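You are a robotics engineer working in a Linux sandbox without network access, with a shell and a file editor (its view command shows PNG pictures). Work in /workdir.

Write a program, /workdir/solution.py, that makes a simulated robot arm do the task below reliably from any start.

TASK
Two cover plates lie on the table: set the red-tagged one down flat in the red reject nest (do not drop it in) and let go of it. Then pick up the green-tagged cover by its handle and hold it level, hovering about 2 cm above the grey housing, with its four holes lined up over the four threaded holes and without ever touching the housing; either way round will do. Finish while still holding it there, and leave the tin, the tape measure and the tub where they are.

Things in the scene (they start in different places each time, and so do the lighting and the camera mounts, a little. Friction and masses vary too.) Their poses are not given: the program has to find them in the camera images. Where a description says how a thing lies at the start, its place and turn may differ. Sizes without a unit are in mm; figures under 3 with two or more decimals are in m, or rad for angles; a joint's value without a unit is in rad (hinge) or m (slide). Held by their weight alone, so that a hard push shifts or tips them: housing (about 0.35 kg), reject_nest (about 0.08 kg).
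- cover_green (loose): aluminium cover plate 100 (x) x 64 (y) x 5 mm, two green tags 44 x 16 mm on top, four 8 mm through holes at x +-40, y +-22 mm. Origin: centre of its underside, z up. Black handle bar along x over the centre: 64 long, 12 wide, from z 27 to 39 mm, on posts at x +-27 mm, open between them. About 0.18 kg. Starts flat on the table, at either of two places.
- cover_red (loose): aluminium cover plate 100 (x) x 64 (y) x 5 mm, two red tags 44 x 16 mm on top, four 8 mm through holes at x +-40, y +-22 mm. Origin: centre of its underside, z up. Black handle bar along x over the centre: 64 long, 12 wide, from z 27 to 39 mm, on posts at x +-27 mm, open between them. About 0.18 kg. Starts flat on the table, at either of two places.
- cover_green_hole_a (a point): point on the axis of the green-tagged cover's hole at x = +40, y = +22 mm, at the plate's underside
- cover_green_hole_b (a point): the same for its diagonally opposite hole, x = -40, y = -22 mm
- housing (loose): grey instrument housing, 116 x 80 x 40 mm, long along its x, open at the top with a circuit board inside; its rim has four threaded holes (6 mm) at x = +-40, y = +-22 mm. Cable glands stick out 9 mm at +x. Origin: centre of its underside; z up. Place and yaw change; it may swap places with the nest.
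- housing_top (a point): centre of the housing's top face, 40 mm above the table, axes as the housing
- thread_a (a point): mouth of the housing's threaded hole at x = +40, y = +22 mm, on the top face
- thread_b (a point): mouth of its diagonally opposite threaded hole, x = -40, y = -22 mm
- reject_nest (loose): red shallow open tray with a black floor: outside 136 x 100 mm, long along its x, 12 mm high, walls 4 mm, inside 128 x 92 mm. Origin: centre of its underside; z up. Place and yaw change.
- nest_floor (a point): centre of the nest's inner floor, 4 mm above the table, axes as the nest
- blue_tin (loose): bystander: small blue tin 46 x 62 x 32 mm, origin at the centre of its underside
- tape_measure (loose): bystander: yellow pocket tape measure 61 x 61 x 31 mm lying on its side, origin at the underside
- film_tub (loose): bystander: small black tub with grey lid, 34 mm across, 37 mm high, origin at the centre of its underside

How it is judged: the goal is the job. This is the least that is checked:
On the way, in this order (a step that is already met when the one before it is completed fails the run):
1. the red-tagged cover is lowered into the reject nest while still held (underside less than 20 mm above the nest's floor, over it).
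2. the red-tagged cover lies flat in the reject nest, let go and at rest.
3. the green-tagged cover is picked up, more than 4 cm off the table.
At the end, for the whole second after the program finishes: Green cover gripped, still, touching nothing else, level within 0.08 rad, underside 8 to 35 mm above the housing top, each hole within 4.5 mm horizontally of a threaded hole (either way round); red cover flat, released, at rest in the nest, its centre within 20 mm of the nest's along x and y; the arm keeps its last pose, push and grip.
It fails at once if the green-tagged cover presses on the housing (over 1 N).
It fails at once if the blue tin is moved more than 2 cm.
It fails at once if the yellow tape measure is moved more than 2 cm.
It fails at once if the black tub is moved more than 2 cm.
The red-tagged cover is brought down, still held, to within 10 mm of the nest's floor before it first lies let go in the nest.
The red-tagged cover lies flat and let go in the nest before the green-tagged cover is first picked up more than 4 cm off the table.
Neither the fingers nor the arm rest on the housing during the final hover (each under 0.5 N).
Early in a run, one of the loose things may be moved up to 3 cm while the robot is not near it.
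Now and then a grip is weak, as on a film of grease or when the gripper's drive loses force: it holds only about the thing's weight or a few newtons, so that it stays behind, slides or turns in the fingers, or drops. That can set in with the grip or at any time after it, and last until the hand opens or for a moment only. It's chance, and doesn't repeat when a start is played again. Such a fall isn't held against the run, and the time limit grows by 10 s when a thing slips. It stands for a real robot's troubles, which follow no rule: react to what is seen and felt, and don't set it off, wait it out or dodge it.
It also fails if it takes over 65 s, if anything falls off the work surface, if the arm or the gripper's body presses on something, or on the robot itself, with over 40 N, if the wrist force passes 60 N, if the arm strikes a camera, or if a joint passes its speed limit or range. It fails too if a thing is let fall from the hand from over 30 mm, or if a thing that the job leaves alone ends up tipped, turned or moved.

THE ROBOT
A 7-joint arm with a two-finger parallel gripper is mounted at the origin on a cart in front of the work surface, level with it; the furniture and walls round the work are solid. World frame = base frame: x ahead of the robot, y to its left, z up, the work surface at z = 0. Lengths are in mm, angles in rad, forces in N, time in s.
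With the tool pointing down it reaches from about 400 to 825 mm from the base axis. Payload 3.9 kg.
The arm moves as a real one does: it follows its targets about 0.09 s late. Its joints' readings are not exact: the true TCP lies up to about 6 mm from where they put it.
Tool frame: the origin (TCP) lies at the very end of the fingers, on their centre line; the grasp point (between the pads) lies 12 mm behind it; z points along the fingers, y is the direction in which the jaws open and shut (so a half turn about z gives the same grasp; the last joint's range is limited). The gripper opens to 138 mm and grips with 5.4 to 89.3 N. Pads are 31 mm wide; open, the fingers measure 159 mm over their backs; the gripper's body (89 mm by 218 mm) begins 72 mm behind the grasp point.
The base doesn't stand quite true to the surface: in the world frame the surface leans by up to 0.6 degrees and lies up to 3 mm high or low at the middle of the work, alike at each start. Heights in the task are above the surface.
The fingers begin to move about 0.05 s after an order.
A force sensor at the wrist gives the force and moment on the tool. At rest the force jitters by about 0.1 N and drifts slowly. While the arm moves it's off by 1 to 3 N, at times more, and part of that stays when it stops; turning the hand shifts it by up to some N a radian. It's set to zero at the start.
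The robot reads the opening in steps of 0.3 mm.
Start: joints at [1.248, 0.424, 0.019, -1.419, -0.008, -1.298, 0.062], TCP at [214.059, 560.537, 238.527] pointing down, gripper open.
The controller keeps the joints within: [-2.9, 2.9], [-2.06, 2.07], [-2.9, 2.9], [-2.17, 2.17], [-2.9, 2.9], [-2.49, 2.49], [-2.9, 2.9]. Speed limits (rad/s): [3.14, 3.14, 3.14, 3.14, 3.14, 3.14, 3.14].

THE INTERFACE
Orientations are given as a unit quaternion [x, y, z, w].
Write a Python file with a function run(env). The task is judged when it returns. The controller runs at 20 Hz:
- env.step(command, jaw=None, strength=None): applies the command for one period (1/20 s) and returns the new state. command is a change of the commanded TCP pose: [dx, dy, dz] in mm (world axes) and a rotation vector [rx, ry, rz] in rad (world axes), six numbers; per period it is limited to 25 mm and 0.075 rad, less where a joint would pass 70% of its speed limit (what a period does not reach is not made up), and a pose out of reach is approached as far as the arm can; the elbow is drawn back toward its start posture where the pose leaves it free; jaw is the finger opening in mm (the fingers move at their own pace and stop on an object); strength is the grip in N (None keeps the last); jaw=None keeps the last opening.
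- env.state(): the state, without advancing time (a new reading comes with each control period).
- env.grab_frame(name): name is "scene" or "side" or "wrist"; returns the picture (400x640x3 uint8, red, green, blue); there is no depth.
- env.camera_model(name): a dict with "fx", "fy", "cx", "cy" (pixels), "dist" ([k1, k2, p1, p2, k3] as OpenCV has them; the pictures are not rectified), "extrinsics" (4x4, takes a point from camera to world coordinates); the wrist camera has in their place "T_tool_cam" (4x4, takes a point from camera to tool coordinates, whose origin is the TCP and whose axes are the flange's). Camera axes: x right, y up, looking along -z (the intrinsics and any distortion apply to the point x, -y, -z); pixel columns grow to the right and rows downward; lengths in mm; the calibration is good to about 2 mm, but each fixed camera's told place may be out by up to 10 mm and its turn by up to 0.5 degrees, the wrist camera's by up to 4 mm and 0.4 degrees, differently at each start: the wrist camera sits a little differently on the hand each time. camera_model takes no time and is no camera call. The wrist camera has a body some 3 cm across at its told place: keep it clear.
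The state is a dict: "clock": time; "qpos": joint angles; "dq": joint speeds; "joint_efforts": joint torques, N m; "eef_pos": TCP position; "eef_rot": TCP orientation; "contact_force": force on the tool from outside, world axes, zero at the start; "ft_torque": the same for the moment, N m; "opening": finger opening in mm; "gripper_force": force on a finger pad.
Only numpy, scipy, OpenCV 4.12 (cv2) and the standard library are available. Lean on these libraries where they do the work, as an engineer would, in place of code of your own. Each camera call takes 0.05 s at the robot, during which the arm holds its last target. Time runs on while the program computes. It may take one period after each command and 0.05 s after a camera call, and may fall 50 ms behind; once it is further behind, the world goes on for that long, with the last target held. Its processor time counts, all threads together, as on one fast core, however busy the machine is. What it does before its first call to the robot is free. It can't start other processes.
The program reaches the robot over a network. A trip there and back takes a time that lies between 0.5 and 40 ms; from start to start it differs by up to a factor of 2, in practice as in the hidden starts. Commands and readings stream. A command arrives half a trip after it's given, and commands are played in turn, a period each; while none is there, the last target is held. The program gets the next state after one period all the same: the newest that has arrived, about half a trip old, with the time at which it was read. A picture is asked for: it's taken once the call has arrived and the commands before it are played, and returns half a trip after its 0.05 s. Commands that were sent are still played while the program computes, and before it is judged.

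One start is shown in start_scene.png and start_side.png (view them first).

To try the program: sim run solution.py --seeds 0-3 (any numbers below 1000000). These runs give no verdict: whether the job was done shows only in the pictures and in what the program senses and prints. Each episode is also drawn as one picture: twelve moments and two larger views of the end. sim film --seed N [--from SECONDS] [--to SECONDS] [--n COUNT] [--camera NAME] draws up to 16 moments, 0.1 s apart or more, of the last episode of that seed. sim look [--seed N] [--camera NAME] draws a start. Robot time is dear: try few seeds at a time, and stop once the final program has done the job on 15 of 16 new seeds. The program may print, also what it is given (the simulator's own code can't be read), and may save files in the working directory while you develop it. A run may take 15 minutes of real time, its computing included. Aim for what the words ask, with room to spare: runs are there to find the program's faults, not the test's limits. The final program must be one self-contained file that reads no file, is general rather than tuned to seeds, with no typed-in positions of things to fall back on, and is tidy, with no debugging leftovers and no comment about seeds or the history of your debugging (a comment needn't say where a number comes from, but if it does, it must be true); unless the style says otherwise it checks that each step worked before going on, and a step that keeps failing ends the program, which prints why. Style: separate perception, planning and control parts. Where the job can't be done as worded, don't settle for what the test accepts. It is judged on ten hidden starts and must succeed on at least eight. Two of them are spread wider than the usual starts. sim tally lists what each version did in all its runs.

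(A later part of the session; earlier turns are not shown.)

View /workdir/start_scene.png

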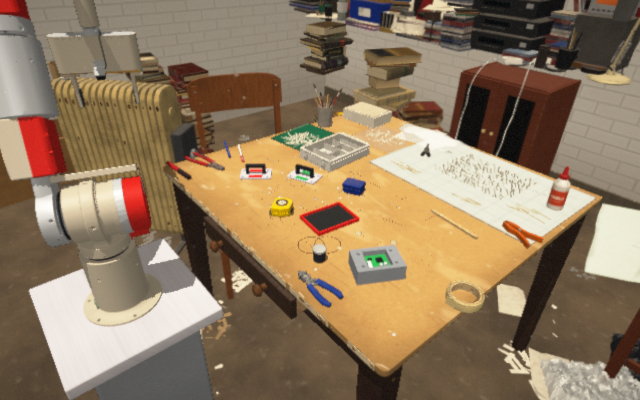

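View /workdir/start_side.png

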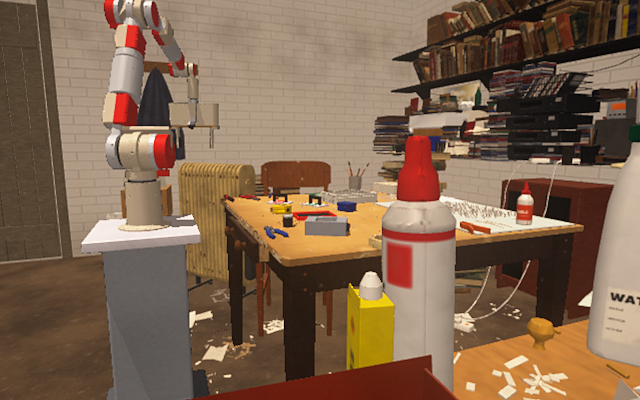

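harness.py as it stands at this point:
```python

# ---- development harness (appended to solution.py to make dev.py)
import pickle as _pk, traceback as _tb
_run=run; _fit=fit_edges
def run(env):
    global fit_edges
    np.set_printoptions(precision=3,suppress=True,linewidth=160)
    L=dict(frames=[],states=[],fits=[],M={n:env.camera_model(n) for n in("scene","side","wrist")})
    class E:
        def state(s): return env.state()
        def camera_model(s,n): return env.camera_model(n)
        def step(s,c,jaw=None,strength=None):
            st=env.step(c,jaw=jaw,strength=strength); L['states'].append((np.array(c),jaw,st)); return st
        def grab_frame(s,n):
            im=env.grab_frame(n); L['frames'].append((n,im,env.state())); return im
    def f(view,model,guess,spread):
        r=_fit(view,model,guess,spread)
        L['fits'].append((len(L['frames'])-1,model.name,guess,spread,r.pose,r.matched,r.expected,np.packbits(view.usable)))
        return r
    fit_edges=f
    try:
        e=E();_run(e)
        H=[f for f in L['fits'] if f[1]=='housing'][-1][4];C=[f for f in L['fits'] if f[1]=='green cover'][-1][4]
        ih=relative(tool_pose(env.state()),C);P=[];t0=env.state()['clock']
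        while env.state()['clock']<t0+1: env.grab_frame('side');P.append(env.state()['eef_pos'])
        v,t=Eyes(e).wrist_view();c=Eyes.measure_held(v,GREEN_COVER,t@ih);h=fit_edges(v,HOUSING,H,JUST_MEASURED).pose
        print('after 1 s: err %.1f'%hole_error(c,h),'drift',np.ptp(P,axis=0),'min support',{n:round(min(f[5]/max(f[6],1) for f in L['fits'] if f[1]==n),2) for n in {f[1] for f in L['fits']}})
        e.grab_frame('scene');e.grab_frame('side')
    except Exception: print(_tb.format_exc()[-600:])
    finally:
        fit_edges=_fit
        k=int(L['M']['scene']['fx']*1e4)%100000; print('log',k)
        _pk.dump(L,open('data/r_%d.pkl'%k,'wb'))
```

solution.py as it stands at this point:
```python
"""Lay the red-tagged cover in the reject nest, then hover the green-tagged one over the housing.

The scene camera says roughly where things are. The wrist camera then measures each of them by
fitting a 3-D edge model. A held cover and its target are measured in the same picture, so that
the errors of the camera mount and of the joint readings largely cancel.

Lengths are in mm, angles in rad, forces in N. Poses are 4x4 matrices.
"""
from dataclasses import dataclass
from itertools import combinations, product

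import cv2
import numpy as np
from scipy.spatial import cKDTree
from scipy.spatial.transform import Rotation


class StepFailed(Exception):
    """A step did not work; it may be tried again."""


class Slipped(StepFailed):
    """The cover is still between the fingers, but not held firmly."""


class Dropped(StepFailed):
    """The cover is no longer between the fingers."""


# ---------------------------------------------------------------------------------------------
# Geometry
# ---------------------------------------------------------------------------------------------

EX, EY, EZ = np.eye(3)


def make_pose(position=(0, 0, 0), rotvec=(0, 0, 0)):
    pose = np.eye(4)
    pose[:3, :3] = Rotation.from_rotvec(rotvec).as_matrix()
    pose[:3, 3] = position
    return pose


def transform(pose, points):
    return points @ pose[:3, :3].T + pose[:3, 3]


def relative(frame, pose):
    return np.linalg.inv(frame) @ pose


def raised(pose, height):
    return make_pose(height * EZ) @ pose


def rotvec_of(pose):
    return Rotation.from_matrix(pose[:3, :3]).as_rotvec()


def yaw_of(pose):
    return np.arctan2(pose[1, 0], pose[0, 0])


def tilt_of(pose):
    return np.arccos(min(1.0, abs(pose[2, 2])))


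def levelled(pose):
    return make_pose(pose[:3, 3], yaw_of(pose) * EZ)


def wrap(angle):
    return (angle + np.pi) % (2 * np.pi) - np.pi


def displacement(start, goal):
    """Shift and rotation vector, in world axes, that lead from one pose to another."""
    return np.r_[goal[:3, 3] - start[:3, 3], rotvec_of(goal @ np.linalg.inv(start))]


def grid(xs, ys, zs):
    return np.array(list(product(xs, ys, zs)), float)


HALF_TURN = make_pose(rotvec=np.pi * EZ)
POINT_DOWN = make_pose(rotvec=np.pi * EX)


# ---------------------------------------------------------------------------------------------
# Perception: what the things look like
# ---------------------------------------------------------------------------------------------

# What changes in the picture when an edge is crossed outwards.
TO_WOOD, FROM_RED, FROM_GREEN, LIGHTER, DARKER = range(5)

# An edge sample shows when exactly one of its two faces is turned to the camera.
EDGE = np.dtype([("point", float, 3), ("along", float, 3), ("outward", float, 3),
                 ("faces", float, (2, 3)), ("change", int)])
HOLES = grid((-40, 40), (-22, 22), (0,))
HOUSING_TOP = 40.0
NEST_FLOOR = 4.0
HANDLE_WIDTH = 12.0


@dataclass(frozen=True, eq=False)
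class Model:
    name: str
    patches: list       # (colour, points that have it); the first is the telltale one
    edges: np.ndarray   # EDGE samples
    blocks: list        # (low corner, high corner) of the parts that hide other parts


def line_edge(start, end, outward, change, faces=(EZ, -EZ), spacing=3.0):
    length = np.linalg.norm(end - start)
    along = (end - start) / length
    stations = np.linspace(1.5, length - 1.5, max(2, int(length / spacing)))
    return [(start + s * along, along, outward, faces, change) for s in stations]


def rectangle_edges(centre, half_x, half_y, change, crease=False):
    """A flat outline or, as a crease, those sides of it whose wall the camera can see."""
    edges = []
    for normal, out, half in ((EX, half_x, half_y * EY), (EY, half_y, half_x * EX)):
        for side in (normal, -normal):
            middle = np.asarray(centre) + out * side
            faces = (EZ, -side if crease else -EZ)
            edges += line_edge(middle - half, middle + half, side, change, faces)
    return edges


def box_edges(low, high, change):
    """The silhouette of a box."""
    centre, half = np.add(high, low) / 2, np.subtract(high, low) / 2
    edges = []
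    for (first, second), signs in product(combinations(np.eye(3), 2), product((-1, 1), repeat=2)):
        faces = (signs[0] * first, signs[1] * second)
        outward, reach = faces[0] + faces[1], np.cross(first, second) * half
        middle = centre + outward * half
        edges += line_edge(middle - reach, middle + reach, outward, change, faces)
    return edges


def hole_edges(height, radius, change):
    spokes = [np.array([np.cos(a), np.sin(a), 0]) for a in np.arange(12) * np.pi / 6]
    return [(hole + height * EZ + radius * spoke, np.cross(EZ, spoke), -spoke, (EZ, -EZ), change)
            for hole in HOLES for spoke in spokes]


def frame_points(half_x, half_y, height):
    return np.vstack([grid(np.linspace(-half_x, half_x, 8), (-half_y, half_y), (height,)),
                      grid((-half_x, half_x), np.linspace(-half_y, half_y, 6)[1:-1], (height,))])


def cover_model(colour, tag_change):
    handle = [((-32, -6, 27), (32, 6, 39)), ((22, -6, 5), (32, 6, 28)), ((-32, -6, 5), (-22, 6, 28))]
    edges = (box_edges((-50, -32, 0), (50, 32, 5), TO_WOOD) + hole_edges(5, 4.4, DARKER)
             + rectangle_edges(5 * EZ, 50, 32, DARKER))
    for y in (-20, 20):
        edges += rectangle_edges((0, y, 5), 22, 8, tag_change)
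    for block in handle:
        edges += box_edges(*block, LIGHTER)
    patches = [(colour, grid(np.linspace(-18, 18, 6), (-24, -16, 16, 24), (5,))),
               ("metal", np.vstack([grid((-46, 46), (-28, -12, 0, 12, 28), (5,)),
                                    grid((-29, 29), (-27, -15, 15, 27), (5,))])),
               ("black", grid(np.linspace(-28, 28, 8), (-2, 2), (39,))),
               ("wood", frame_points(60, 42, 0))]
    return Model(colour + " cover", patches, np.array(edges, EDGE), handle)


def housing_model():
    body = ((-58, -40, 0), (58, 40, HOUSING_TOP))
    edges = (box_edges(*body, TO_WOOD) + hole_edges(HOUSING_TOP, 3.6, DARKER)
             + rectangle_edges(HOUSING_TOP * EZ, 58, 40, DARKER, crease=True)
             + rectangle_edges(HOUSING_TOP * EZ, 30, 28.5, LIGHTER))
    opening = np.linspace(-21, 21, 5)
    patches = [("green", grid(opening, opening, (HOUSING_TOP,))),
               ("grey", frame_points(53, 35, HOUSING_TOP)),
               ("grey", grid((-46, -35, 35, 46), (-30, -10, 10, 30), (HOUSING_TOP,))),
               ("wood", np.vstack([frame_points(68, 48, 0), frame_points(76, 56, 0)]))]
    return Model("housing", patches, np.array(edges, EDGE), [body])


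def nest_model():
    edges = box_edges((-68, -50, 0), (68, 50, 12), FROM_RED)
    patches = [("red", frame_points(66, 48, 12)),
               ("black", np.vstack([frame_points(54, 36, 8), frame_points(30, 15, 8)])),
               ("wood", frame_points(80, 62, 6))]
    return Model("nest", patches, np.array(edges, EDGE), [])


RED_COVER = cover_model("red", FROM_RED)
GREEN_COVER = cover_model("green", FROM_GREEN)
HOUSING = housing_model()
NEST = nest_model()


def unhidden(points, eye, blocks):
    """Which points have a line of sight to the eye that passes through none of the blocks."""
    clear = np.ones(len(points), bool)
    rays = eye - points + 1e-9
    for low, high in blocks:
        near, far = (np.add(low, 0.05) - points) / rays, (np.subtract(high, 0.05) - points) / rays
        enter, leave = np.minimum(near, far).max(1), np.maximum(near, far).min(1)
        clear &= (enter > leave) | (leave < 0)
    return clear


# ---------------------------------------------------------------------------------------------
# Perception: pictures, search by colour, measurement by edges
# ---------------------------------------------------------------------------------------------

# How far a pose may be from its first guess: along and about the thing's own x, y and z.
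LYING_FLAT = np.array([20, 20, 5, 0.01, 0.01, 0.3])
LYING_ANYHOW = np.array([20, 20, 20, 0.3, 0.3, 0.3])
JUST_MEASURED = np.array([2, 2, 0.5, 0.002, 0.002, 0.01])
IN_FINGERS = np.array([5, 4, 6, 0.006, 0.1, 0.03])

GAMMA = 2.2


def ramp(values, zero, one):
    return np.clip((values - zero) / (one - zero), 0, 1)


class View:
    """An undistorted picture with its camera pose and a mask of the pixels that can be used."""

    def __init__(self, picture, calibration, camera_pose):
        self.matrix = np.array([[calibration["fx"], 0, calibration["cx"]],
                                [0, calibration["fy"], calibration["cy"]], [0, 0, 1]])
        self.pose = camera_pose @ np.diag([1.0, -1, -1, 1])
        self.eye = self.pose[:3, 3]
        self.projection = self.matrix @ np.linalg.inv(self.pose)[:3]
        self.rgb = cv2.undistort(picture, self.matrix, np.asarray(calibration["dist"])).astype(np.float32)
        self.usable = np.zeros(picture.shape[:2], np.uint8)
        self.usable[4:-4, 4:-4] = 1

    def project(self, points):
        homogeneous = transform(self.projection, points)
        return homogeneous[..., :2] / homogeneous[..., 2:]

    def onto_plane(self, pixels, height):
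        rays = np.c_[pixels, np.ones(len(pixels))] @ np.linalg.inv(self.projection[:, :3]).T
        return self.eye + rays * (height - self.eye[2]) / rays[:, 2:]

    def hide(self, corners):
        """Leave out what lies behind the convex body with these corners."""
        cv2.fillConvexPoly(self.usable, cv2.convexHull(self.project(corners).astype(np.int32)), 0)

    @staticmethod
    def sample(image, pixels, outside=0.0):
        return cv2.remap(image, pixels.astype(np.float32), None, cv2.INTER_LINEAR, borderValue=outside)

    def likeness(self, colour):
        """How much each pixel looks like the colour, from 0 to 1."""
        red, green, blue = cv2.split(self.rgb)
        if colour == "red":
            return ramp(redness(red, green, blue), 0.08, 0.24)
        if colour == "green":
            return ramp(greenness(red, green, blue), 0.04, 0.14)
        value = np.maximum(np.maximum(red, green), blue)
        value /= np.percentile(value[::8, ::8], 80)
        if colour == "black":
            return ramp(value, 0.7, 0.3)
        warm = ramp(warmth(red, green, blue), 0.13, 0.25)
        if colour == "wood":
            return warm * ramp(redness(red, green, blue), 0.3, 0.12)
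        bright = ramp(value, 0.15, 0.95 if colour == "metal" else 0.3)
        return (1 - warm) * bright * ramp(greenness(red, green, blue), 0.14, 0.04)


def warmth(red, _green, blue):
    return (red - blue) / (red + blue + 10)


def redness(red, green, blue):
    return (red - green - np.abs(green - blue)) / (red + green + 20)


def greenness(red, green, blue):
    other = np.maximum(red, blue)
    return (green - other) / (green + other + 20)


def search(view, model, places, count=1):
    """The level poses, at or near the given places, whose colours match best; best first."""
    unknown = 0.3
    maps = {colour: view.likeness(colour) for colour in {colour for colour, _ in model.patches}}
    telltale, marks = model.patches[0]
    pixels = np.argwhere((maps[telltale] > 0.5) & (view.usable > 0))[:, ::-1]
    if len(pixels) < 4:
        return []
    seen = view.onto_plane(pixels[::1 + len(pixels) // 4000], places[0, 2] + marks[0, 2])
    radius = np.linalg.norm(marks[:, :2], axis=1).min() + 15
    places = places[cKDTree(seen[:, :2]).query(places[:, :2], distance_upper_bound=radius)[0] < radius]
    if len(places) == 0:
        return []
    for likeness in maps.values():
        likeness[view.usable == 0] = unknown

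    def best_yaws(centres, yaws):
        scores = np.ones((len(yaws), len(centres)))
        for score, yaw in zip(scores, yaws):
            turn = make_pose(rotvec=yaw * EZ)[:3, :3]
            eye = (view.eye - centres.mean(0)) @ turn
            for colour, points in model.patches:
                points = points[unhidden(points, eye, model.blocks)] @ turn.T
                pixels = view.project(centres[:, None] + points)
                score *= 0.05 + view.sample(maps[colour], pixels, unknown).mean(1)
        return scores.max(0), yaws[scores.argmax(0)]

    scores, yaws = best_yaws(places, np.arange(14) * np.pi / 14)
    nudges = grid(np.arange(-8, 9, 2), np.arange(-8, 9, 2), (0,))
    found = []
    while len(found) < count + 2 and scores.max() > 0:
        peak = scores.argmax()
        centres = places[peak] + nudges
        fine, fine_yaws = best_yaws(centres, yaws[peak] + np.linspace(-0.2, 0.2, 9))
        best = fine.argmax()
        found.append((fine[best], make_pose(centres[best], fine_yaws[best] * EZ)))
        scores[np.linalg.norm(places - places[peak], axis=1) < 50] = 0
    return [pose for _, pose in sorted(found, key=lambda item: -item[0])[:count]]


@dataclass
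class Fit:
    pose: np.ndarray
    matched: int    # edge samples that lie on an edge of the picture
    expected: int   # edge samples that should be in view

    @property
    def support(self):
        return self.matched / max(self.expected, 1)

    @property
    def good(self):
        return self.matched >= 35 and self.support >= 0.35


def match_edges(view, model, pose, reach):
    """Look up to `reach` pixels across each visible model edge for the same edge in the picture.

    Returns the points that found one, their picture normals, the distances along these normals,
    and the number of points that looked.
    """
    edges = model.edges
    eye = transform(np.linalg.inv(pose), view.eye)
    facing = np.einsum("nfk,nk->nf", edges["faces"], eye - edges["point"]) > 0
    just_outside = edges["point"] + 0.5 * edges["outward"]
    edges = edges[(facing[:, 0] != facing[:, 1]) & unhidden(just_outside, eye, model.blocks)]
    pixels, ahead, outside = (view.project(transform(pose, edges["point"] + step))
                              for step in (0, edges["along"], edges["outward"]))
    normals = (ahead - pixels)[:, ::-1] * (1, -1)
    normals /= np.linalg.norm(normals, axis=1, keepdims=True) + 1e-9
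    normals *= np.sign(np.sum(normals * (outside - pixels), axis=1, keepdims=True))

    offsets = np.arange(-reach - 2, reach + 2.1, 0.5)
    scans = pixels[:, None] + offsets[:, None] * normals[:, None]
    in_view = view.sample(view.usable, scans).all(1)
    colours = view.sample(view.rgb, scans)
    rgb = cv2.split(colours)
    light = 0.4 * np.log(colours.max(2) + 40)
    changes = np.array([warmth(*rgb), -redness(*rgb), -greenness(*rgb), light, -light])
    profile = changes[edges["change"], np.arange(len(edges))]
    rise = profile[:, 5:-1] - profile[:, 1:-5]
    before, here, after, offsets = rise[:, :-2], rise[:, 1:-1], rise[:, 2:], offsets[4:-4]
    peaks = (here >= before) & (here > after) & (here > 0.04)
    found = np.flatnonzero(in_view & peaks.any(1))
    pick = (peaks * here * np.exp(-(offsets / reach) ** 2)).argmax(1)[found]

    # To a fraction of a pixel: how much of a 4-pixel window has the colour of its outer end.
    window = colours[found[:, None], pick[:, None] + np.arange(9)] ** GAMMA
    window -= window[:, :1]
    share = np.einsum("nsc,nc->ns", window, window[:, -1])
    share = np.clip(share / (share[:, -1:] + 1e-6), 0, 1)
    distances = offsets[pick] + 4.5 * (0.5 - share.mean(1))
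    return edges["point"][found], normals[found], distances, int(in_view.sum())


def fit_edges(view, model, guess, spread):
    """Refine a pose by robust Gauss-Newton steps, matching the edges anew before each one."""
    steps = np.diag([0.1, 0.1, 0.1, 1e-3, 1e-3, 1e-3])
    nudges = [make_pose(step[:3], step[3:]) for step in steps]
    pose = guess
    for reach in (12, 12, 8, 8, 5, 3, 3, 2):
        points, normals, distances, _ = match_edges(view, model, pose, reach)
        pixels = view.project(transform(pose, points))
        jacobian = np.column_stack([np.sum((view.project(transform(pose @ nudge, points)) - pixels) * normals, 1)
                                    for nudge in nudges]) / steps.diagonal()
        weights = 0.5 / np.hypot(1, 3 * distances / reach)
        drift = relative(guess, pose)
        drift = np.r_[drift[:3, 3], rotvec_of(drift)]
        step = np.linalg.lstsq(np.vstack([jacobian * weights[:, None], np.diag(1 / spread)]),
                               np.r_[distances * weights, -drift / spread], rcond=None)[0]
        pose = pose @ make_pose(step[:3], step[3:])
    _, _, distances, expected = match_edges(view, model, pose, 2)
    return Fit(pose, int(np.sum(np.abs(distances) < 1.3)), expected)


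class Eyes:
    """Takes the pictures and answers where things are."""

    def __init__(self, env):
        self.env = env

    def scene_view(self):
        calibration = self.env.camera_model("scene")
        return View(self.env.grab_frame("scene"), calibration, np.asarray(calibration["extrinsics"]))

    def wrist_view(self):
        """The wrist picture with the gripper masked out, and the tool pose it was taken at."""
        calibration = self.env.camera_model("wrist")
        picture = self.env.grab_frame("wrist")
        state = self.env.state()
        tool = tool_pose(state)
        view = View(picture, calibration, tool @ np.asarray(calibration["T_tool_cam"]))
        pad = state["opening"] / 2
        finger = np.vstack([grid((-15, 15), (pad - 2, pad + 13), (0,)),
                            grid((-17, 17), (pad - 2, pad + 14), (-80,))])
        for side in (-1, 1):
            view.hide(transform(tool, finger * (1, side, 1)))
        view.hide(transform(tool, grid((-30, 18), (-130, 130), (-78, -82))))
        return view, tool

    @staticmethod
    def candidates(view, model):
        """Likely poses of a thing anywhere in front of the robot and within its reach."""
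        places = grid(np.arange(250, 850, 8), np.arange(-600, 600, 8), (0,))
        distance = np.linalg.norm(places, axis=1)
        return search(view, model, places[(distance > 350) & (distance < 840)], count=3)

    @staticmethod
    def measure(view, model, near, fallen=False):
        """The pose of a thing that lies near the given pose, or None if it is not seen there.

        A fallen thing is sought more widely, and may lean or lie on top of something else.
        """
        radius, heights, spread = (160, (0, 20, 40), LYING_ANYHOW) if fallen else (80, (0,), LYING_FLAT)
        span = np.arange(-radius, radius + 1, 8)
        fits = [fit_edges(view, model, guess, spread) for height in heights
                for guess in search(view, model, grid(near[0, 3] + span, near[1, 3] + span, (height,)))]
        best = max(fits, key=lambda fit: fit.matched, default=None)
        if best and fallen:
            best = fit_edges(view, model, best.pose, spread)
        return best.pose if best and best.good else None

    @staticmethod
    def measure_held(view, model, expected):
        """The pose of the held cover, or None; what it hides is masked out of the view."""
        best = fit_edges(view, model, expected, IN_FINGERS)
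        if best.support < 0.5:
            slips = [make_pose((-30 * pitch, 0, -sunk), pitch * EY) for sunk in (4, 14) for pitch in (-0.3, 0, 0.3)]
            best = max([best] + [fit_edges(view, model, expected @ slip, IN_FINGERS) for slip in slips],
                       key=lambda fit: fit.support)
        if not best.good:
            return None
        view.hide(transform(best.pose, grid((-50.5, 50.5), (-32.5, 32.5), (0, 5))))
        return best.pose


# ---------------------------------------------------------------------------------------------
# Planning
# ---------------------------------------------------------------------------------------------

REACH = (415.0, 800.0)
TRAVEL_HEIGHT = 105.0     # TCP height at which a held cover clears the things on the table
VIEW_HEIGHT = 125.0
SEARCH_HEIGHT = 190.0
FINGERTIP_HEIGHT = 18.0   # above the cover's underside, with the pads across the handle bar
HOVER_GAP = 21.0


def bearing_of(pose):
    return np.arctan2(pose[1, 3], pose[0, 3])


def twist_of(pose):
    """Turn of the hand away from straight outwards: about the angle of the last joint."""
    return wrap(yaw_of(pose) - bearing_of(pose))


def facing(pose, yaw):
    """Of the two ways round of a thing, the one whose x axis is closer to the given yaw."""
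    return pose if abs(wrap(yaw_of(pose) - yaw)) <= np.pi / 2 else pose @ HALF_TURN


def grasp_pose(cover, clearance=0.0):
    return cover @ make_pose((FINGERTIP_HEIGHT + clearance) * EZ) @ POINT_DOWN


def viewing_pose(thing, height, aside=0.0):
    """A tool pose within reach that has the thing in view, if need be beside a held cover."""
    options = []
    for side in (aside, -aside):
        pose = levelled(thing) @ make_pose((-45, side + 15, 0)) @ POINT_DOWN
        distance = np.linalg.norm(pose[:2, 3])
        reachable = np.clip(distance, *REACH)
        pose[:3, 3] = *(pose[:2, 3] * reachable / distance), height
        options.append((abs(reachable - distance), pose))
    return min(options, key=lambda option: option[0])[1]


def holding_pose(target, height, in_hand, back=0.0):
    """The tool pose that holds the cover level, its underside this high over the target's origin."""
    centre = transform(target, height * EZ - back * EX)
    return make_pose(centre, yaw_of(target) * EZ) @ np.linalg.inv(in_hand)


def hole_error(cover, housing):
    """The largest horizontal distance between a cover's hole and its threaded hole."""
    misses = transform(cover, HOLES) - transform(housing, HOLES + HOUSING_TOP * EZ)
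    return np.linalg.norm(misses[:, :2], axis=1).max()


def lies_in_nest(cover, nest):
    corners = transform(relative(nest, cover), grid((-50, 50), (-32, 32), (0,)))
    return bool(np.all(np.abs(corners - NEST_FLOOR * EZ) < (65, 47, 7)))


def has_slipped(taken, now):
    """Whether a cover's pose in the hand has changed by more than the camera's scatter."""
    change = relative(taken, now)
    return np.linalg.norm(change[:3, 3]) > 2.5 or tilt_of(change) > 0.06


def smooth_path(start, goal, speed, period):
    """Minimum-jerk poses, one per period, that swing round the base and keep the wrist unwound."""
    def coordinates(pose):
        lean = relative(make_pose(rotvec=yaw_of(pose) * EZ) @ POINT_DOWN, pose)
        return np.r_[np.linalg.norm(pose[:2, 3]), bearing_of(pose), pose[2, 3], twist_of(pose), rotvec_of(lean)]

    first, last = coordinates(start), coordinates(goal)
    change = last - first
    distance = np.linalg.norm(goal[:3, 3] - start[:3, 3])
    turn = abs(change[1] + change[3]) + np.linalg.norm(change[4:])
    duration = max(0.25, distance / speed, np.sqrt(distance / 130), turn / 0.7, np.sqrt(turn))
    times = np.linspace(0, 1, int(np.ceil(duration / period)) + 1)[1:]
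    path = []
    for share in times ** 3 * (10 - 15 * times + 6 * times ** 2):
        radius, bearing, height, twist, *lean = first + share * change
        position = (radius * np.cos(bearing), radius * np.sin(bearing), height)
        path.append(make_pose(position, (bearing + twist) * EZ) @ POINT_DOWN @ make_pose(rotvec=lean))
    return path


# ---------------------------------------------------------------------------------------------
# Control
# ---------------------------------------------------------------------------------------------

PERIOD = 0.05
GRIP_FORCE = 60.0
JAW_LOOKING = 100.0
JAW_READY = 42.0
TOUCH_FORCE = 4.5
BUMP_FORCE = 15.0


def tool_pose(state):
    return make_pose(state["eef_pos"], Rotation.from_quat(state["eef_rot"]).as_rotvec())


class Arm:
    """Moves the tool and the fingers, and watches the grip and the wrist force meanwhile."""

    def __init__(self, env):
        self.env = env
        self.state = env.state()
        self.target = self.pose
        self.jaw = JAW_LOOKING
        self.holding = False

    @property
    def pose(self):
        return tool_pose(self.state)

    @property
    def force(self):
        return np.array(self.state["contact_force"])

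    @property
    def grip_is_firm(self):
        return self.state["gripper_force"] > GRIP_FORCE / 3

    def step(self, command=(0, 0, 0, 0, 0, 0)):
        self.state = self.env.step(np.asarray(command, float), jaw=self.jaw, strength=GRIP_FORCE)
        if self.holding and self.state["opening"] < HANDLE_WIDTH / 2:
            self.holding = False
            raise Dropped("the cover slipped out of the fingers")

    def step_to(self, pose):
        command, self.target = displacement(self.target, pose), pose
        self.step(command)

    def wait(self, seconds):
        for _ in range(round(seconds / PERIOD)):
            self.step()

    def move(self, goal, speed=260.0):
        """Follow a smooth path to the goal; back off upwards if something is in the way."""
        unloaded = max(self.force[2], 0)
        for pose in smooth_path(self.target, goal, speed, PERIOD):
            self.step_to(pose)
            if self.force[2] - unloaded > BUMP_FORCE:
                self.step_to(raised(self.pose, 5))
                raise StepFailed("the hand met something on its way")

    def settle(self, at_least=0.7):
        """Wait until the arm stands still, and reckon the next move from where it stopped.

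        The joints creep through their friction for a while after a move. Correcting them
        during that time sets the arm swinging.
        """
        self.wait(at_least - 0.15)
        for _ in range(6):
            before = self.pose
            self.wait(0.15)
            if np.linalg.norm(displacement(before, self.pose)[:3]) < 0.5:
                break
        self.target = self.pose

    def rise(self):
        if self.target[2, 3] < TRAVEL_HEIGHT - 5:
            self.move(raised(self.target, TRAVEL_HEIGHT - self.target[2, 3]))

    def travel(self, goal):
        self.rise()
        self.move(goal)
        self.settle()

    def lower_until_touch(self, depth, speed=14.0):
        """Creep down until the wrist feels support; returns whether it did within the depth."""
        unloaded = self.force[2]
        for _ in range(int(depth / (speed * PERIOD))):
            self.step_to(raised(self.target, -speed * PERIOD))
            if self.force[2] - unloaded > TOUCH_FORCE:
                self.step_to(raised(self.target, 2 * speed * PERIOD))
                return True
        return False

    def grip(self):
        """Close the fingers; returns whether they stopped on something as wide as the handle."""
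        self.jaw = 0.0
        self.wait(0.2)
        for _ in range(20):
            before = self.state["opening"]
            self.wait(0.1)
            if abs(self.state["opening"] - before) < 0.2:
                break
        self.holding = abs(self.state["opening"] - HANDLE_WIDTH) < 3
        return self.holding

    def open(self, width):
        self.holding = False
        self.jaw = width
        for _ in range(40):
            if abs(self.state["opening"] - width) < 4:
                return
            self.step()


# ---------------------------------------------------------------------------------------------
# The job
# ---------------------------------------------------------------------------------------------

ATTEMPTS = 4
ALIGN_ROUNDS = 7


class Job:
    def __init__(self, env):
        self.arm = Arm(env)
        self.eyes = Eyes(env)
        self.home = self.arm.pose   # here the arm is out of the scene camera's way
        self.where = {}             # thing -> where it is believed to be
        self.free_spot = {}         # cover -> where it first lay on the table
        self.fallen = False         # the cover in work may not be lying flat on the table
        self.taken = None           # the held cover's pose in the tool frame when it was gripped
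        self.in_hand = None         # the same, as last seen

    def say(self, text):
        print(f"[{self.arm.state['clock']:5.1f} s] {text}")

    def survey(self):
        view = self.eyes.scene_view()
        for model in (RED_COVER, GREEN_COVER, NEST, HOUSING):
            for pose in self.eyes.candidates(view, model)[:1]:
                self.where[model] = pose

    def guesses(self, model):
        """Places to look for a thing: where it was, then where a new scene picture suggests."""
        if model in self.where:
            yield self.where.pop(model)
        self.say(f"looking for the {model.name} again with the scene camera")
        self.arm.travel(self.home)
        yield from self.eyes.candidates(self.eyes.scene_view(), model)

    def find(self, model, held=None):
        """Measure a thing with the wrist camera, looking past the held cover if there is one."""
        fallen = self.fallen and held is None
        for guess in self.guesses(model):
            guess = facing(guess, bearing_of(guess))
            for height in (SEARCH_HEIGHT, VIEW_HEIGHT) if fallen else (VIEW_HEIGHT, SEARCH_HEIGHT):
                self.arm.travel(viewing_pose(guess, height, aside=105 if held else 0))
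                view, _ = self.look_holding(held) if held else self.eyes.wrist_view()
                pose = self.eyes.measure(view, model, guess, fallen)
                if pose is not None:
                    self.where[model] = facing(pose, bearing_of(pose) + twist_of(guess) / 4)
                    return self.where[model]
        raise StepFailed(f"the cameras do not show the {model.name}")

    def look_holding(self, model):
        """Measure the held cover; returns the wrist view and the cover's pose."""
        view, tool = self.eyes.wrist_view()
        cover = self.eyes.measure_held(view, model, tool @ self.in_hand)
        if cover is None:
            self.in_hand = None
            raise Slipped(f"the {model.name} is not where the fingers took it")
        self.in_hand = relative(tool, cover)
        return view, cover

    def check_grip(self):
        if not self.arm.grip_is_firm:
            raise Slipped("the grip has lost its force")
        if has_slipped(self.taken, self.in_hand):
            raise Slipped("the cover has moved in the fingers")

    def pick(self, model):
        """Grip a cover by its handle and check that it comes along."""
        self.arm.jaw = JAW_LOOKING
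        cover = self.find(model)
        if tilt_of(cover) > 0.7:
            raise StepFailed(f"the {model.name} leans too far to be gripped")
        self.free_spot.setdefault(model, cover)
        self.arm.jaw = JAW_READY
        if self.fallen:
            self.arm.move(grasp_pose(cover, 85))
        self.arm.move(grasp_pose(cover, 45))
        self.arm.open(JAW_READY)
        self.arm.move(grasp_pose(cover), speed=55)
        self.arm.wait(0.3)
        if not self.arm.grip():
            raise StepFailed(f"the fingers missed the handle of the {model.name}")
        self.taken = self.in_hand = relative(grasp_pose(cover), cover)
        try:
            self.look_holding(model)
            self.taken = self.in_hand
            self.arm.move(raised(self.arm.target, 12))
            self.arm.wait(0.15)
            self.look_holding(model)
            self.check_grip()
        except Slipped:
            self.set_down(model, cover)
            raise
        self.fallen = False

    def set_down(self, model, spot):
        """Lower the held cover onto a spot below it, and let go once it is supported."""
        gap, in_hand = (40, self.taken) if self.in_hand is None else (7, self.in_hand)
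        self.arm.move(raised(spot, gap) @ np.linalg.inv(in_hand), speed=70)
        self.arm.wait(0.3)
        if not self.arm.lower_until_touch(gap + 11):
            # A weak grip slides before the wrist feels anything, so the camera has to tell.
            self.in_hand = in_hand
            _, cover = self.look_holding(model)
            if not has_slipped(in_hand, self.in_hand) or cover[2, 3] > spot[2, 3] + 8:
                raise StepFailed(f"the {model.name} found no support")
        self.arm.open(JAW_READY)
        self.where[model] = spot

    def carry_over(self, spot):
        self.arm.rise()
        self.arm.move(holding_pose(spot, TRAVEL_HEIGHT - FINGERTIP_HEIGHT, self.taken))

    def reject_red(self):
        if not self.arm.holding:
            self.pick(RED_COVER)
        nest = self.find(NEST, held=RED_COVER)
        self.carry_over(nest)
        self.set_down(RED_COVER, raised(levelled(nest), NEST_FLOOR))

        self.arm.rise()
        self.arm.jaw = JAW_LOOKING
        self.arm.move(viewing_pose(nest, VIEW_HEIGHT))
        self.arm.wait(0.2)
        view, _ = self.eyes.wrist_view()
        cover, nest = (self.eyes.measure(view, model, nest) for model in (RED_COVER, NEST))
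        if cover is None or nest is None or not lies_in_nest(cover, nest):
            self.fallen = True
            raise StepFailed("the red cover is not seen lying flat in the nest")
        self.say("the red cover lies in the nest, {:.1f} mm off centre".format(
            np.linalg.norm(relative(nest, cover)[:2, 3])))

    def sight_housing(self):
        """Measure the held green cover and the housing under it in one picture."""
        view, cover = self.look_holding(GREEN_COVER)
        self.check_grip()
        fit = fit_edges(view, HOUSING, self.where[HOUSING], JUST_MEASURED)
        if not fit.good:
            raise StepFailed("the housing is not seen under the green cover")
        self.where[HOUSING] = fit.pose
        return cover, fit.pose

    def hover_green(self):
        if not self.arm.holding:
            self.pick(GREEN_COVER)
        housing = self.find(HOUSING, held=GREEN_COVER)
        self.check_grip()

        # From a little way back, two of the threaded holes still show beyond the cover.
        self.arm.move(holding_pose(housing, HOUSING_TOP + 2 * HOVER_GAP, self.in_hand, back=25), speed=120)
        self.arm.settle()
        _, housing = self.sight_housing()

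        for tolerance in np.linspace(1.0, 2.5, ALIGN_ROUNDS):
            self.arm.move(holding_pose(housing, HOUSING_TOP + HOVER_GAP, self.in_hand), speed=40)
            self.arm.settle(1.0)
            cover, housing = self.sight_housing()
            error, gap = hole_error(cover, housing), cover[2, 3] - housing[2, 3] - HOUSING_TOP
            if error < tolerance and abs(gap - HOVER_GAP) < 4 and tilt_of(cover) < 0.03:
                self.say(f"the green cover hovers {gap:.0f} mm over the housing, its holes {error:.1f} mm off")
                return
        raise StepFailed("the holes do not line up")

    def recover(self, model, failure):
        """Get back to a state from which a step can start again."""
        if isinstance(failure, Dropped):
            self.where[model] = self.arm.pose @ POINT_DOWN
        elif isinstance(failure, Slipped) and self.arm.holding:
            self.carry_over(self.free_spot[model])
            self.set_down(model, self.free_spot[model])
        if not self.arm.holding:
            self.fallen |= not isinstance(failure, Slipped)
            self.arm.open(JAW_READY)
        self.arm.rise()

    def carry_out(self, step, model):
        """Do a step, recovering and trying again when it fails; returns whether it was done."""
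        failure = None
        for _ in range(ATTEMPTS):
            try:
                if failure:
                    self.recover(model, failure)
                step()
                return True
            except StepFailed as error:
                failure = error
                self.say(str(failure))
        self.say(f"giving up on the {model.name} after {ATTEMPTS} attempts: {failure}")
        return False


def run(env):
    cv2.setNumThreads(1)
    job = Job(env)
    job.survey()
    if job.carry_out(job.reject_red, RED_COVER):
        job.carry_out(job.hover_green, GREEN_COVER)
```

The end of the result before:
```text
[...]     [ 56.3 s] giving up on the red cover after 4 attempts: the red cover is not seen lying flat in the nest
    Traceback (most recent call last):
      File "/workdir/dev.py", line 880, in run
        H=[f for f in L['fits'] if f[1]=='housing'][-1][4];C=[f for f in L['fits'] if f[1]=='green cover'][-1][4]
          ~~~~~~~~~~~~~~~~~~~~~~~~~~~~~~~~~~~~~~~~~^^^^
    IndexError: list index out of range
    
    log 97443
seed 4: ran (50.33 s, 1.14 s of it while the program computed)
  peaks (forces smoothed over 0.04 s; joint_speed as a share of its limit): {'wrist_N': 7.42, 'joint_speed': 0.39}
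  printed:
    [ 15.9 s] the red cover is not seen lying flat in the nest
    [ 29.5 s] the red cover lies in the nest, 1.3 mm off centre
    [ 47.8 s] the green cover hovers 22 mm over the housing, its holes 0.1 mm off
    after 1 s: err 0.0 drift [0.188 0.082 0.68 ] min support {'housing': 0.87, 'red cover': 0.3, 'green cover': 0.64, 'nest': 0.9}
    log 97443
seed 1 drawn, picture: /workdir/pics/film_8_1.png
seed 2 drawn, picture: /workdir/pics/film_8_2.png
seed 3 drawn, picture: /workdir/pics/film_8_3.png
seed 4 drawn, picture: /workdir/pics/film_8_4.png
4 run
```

```bash
cd /workdir; sed -i "s/k=int(L\['M'\]\['scene'\]\['fx'\]\*1e4)%100000/k=int(abs(L['M']['scene']['extrinsics'][0,3])*1e4)%100000/" harness.py; wc -l solution.py; python3 show.py 97443 4 5 6 10
```

View /workdir/m.png

```text
857 solution.py
1 3.4 red cover 365/441 world [507.2 268.3  -1.8] yaw 1.668 tilt 0.005 hand [  30.3   -9.4 -133.6] [0.012 0.008 0.005] grip 0 99.9
2 5.9 red cover 193/246 world [507.9 268.2  -1.4] yaw 1.669 tilt 0.013 hand [  0.8   0.2 -17.6] [0.002 0.012 0.003] grip 60 11.7
3 6.5 red cover 198/246 world [504.4 265.7   7.8] yaw 1.667 tilt 0.027 hand [  0.7   0.1 -17.5] [0.003 0.019 0.003] grip 60 11.7
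4 10.9 red cover 194/246 world [ 469.8 -156.8  107.7] yaw -0.323 tilt 0.016 hand [  0.9   0.  -17.3] [0.005 0.015 0.003] grip 60 11.7
4 10.9 nest 147/164 world [ 474.3 -291.    -5.4] yaw 2.826 tilt 0.004 hand [  48.  -125.6 -130.4] [-0.006  0.003 -3.132] grip 60 11.7
5 16.0 red cover 130/434 world [ 485.1 -256.6   -1.7] yaw 2.826 tilt 0.008 hand [  44.8   23.1 -127. ] [-0.001  0.014 -3.138] grip 0 99.9
5 16.0 nest 156/156 world [ 472.6 -290.2   -5.9] yaw 2.824 tilt 0.001 hand [  43.5  -12.7 -131.2] [-0.001  0.002 -3.141] grip 0 99.9
6 18.1 red cover 428/439 world [ 474.1 -292.     1.5] yaw 2.824 tilt 0.018 hand [  44.9  -14.5 -188.7] [ 0.023  0.015 -3.141] grip 0 99.9
6 18.1 red cover 428/439 world [ 474.2 -292.     1.7] yaw 2.824 tilt 0.019 hand [  44.9  -14.5 -188.5] [ 0.025  0.015 -3.141] grip 0 99.9
6 18.1 red cover 428/439 world [ 474.2 -292.     1.8] yaw 2.824 tilt 0.020 hand [  45.   -14.5 -188.4] [ 0.027  0.015 -3.141] grip 0 99.9
6 18.1 red cover 428/439 world [ 474.1 -292.     1.5] yaw 2.824 tilt 0.018 hand [  44.9  -14.5 -188.7] [ 0.024  0.015 -3.141] grip 0 99.9
7 21.4 red cover 212/244 world [ 474.5 -292.2    0.6] yaw -0.315 tilt 0.018 hand [  0.3  -0.2 -18.8] [0.001 0.03  0.004] grip 60 11.7
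8 22.0 red cover 213/244 world [ 471.1 -290.4    9.7] yaw -0.315 tilt 0.028 hand [  0.3  -0.2 -18.8] [0.002 0.033 0.003] grip 60 11.7
9 24.6 red cover 193/244 world [ 468.6 -163.4  106.6] yaw -0.314 tilt 0.031 hand [  0.2  -0.1 -18.8] [0.003 0.031 0.001] grip 60 11.7
9 24.6 nest 148/164 world [ 474.3 -291.    -5.9] yaw 2.827 tilt 0.006 hand [  45.2 -119.5 -131.5] [-0.007  0.007 -3.14 ] grip 60 11.7
10 29.6 red cover 423/436 world [ 474.3 -289.9    0.8] yaw 2.828 tilt 0.005 hand [  44.4  -15.5 -124. ] [-0.003 -0.005  3.141] grip 0 99.9
10 29.6 nest 156/156 world [ 473.2 -289.2   -5.8] yaw 2.826 tilt 0.002 hand [  43.1  -15.2 -130.6] [0.002 0.001 3.139] grip 0 99.9
11 33.4 green cover 365/441 world [620.1 231.7  -2.4] yaw 1.775 tilt 0.005 hand [  32.2  -15.  -126.8] [ 0.003 -0.001  0.029] grip 0 99.9
12 35.8 green cover 201/253 world [618.3 233.7  -2.1] yaw 1.779 tilt 0.013 hand [  3.4   0.2 -16.7] [0.002 0.01  0.005] grip 60 11.7
13 36.4 green cover 209/253 world [617.  240.1   8.2] yaw 1.787 tilt 0.016 hand [  3.3   0.2 -16.7] [0.004 0.012 0.005] grip 60 11.7
14 41.1 green cover 204/253 world [619.3 205.1 108.3] yaw -0.369 tilt 0.015 hand [  3.3  -0.  -16.7] [0.005 0.014 0.006] grip 60 11.7
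14 41.1 housing 297/318 world [624.   66.9  -2.6] yaw 2.730 tilt 0.007 hand [  58.1 -126.8 -127.7] [0.009 0.005 3.105] grip 60 11.7
15 43.4 green cover 167/255 world [601.7  76.7  79.5] yaw -0.412 tilt 0.007 hand [  3.5  -0.  -16.8] [0.006 0.007 0.005] grip 60 11.7
15 43.4 housing 109/123 world [622.2  67.8  -2.7] yaw -0.411 tilt 0.007 hand [ 24.6   0.6 -99.2] [0.001 0.019 0.006] grip 60 11.7
16 45.2 green cover 173/253 world [624.   68.6  57.4] yaw -0.411 tilt 0.006 hand [  3.4   0.  -16.6] [0.008 0.012 0.005] grip 60 11.7
16 45.2 housing 105/119 world [621.9  67.8  -2.7] yaw -0.410 tilt 0.007 hand [  1.4  -1.2 -76.7] [0.003 0.012 0.006] grip 60 11.7
17 46.5 green cover 165/253 world [620.8  67.5  59.2] yaw -0.410 tilt 0.001 hand [  3.3   0.  -16.8] [0.008 0.013 0.006] grip 60 11.7
17 46.5 housing 109/121 world [621.8  67.8  -2.7] yaw -0.410 tilt 0.007 hand [  3.4   1.1 -78.7] [0.003 0.018 0.005] grip 60 11.7
18 47.8 green cover 161/253 world [622.2  67.8  58.9] yaw -0.410 tilt 0.006 hand [  3.4   0.  -16.7] [0.009 0.007 0.006] grip 60 11.7
18 47.8 housing 104/119 world [621.9  67.8  -2.8] yaw -0.410 tilt 0.007 hand [  2.2   0.3 -78.3] [0.004 0.02  0.006] grip 60 11.7
19 48.9 green cover 163/254 world [622.1  67.8  58.1] yaw -0.410 tilt 0.008 hand [  3.4   0.  -16.8] [0.009 0.005 0.006] grip 60 11.7
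19 48.9 housing 105/119 world [621.8  67.8  -2.8] yaw -0.410 tilt 0.007 hand [  2.4   0.4 -77.7] [0.004 0.019 0.006] grip 60 11.7
```

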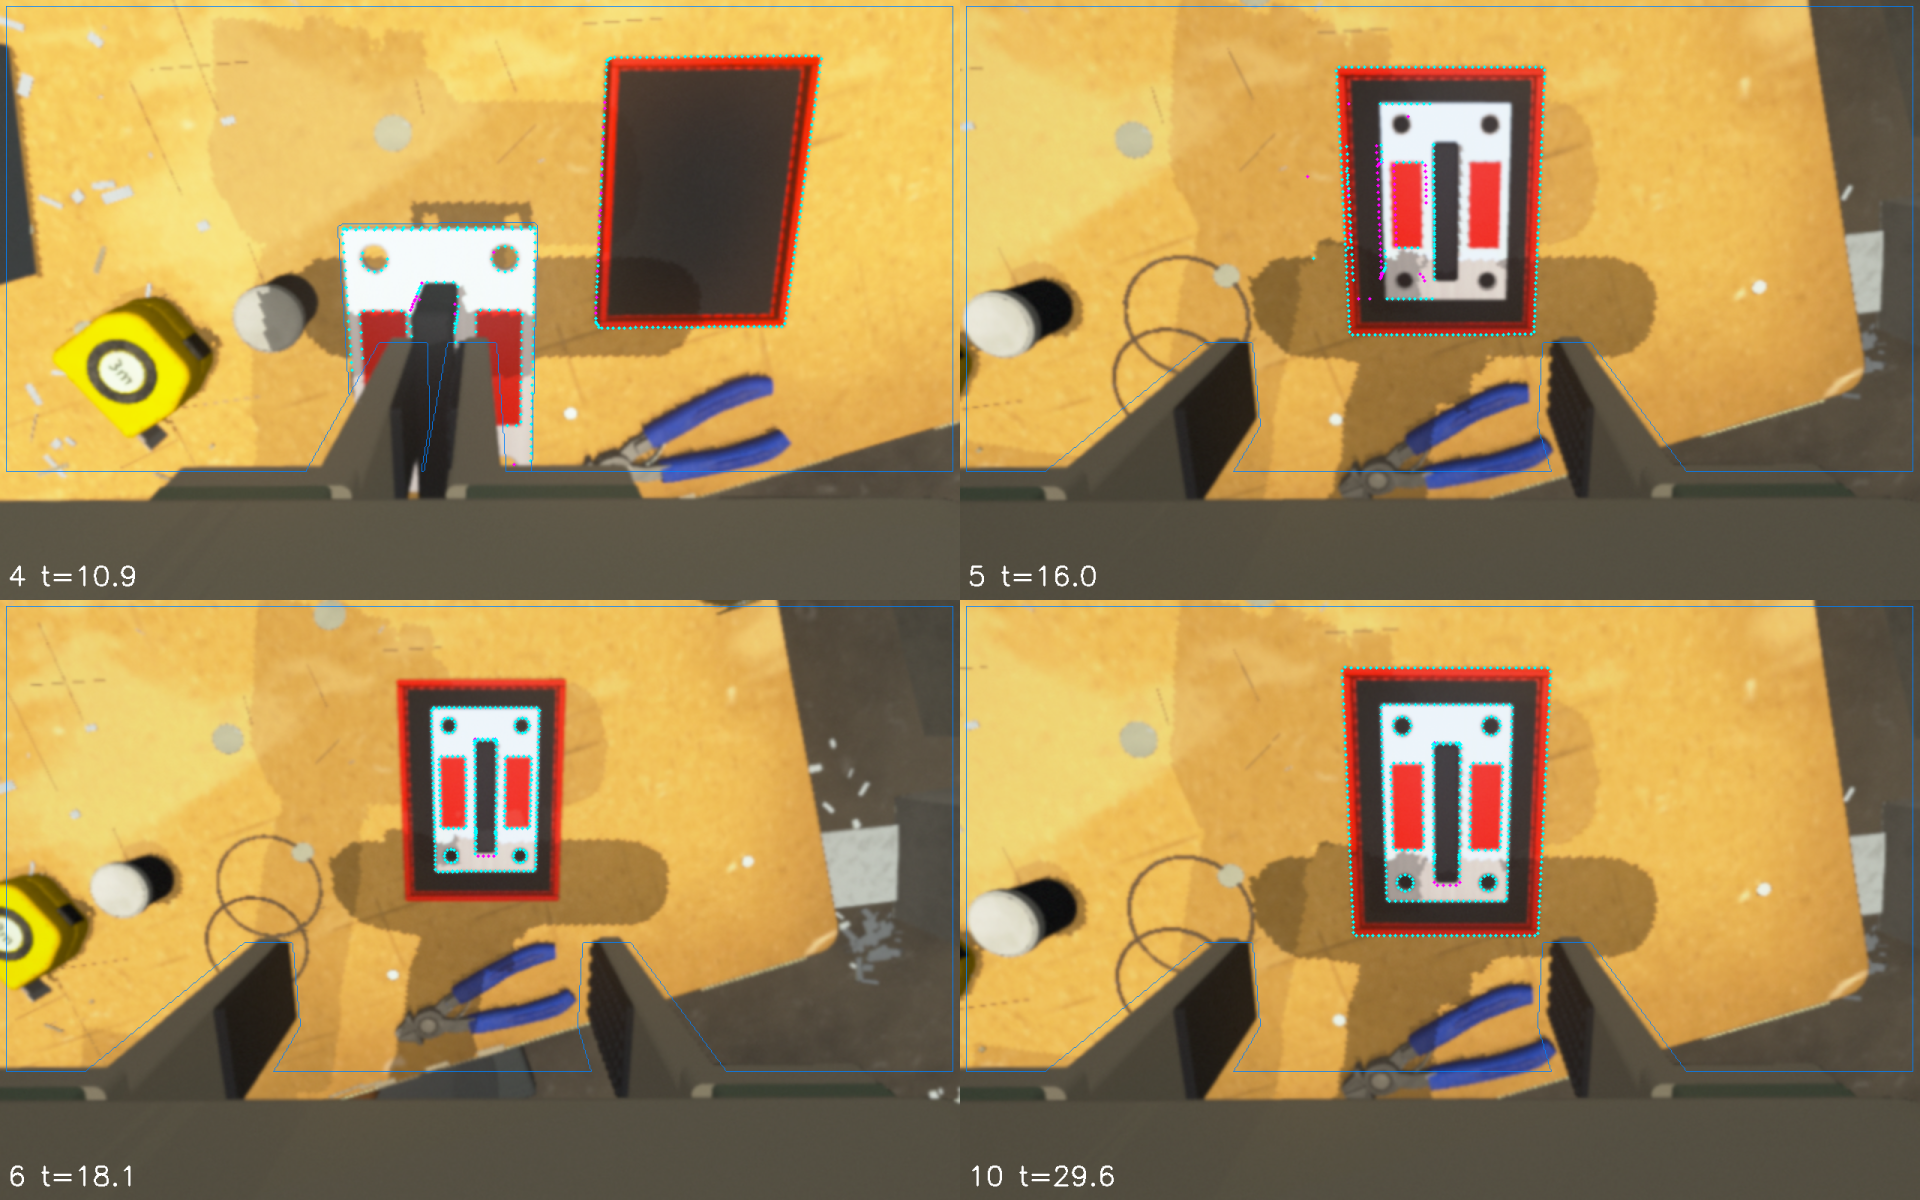

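```bash
cd /workdir; cat > ed.py <<'E'
s=open('solution.py').read()
def rep(a,b):
    global s
    assert a in s,a
    s=s.replace(a,b)
def between(a,b,new):
    global s
    i=s.index(a);j=s.index(b,i) if b else len(s)
    s=s[:i]+new+s[j:]
def save(): open('solution.py','w').write(s)
E
python3 - <<'E'
from ed import *
rep('("wood", frame_points(60, 42, 0))','("not metal", frame_points(58, 40, 0))')
rep('''        bright = ramp(value, 0.15, 0.95 if colour == "metal" else 0.3)
        return (1 - warm) * bright * ramp(greenness(red, green, blue), 0.14, 0.04)
''','''        neutral = (1 - warm) * ramp(greenness(red, green, blue), 0.14, 0.04)
        if colour == "grey":
            return neutral * ramp(value, 0.15, 0.3)
        metal = neutral * ramp(value, 0.15, 0.95)
        return metal if colour == "metal" else 1 - metal
''')
between("    handle = [","    edges = (box",'''    handle = [((-31.7, -5.6, 27), (31.7, 5.6, 39)),
              ((22.3, -5.6, 5), (31.7, 5.6, 28)), ((-31.7, -5.6, 5), (-22.3, 5.6, 28))]
''')
between("    @property\n    def good","def match_edges",'''    def holds(self, support):
        return self.matched >= 35 and self.support >= support


''')
rep("best and best.good","best and best.holds(0.48)")
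rep("if not best.good","if not best.holds(0.38)")
rep("if not fit.good","if not fit.holds(0.45)")
rep('''        fits = [fit_edges(view, model, guess, spread) for height in heights
                for guess in search(view, model, grid(near[0, 3] + span, near[1, 3] + span, (height,)))]''','''        layers = [grid(near[0, 3] + span, near[1, 3] + span, (height,)) for height in heights]
        fits = [fit_edges(view, model, guess, spread)
                for places in layers for guess in search(view, model, places, count=2)]''')
rep("def search(view, model, places, count=1)","def search(view, model, places, count)")
rep("count + 2 and","count + 1 and")
rep('''        cover, nest = (self.eyes.measure(view, model, nest) for model in (RED_COVER, NEST))
        if cover is None or nest is None or not lies_in_nest(cover, nest):''','''        fit = fit_edges(view, RED_COVER, self.where[RED_COVER], LYING_ANYHOW)
        cover = fit.pose if fit.holds(0.48) else self.eyes.measure(view, RED_COVER, nest, fallen=True)
        nest = self.eyes.measure(view, NEST, nest)
        if cover is None or nest is None or not lies_in_nest(cover, nest):''')
rep("return bool(np.all(np.abs(corners - NEST_FLOOR * EZ) < (65, 47, 7)))","return np.all(np.abs(corners - NEST_FLOOR * EZ) < (65, 47, 12)) and tilt_of(cover) < 0.1")
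save()
h=open('harness.py').read()
h=h.replace("""round(min(f[5]/max(f[6],1) for f in L['fits'] if f[1]==n),2)""","""round(min(max(g[5]/max(g[6],1) for g in L['fits'] if g[:2]==f[:2]) for f in L['fits'] if f[1]==n),2)""")
h=h.replace("'drift',","'pitch %.3f'%rotvec_of(POINT_DOWN@ih)[1],'tooltilt %.3f'%tilt_of(t),'drift',")
open('harness.py','w').write(h)
E
grep -n "^class\|^def\|    def" solution.py | awk '{print $2,$3}' | sort | uniq -d; cat solution.py harness.py > dev.py; sim run dev.py --seeds 3,5,6,7,8
```

```text
def __init__(self,
seed 3: ran (32.61 s, 0.72 s of it while the program computed)
  peaks (forces smoothed over 0.04 s; joint_speed as a share of its limit): {'wrist_N': 9.26, 'joint_speed': 0.38}
  printed:
    [ 16.2 s] the red cover lies in the nest, 1.8 mm off centre
    [ 30.0 s] the green cover hovers 21 mm over the housing, its holes 0.8 mm off
    after 1 s: err 0.6 pitch 0.013 tooltilt 0.012 drift [0.858 0.49  0.239] min support {'nest': 0.99, 'housing': 0.6, 'red cover': 0.61, 'green cover': 0.6}
    log 29894
seed 5: ran (51.23 s, 1.25 s of it while the program computed)
  peaks (forces smoothed over 0.04 s; joint_speed as a share of its limit): {'wrist_N': 5.1, 'joint_speed': 0.41}
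  printed:
    [ 11.0 s] the cover slipped out of the fingers
    [ 17.3 s] looking for the nest again with the scene camera
    [ 31.1 s] the red cover lies in the nest, 3.0 mm off centre
    [ 48.7 s] the green cover hovers 22 mm over the housing, its holes 1.1 mm off
    after 1 s: err 1.1 pitch -0.006 tooltilt 0.004 drift [0.043 0.06  0.032] min support {'red cover': 0.71, 'nest': 0.85, 'housing': 0.84, 'green cover': 0.63}
    log 91004
seed 6: ran (32.73 s, 0.65 s of it while the program computed)
  peaks (forces smoothed over 0.04 s; joint_speed as a share of its limit): {'wrist_N': 6.31, 'joint_speed': 0.46}
  printed:
    [ 16.5 s] the red cover lies in the nest, 2.1 mm off centre
    [ 30.2 s] the green cover hovers 22 mm over the housing, its holes 0.3 mm off
    after 1 s: err 0.3 pitch -0.017 tooltilt 0.012 drift [0.051 0.057 0.04 ] min support {'red cover': 0.76, 'green cover': 0.66, 'housing': 0.84, 'nest': 0.99}
    log 92052
seed 7: ran (33.03 s, 0.71 s of it while the program computed)
  peaks (forces smoothed over 0.04 s; joint_speed as a share of its limit): {'wrist_N': 9.81, 'joint_speed': 0.53}
  printed:
    [ 15.6 s] the red cover lies in the nest, 0.7 mm off centre
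    [ 30.5 s] the green cover hovers 22 mm over the housing, its holes 0.9 mm off
    after 1 s: err 0.6 pitch -0.006 tooltilt 0.010 drift [0.217 0.147 0.052] min support {'housing': 0.84, 'green cover': 0.64, 'red cover': 0.71, 'nest': 0.95}
    log 29208
seed 8: ran (33.9 s, 0.72 s of it while the program computed)
  peaks (forces smoothed over 0.04 s; joint_speed as a share of its limit): {'wrist_N': 7.02, 'joint_speed': 0.47}
  printed:
    [ 16.5 s] the red cover lies in the nest, 1.9 mm off centre
    [ 31.3 s] the green cover hovers 21 mm over the housing, its holes 1.1 mm off
    after 1 s: err 0.8 pitch 0.028 tooltilt 0.027 drift [0.03  0.274 0.047] min support {'green cover': 0.74, 'housing': 0.75, 'red cover': 0.78, 'nest': 0.87}
    log 4546
seed 3 drawn, picture: /workdir/pics/film_13_3.png
seed 5 drawn, picture: /workdir/pics/film_13_5.png
seed 6 drawn, picture: /workdir/pics/film_13_6.png
seed 7 drawn, picture: /workdir/pics/film_13_7.png
seed 8 drawn, picture: /workdir/pics/film_13_8.png
5 run
```

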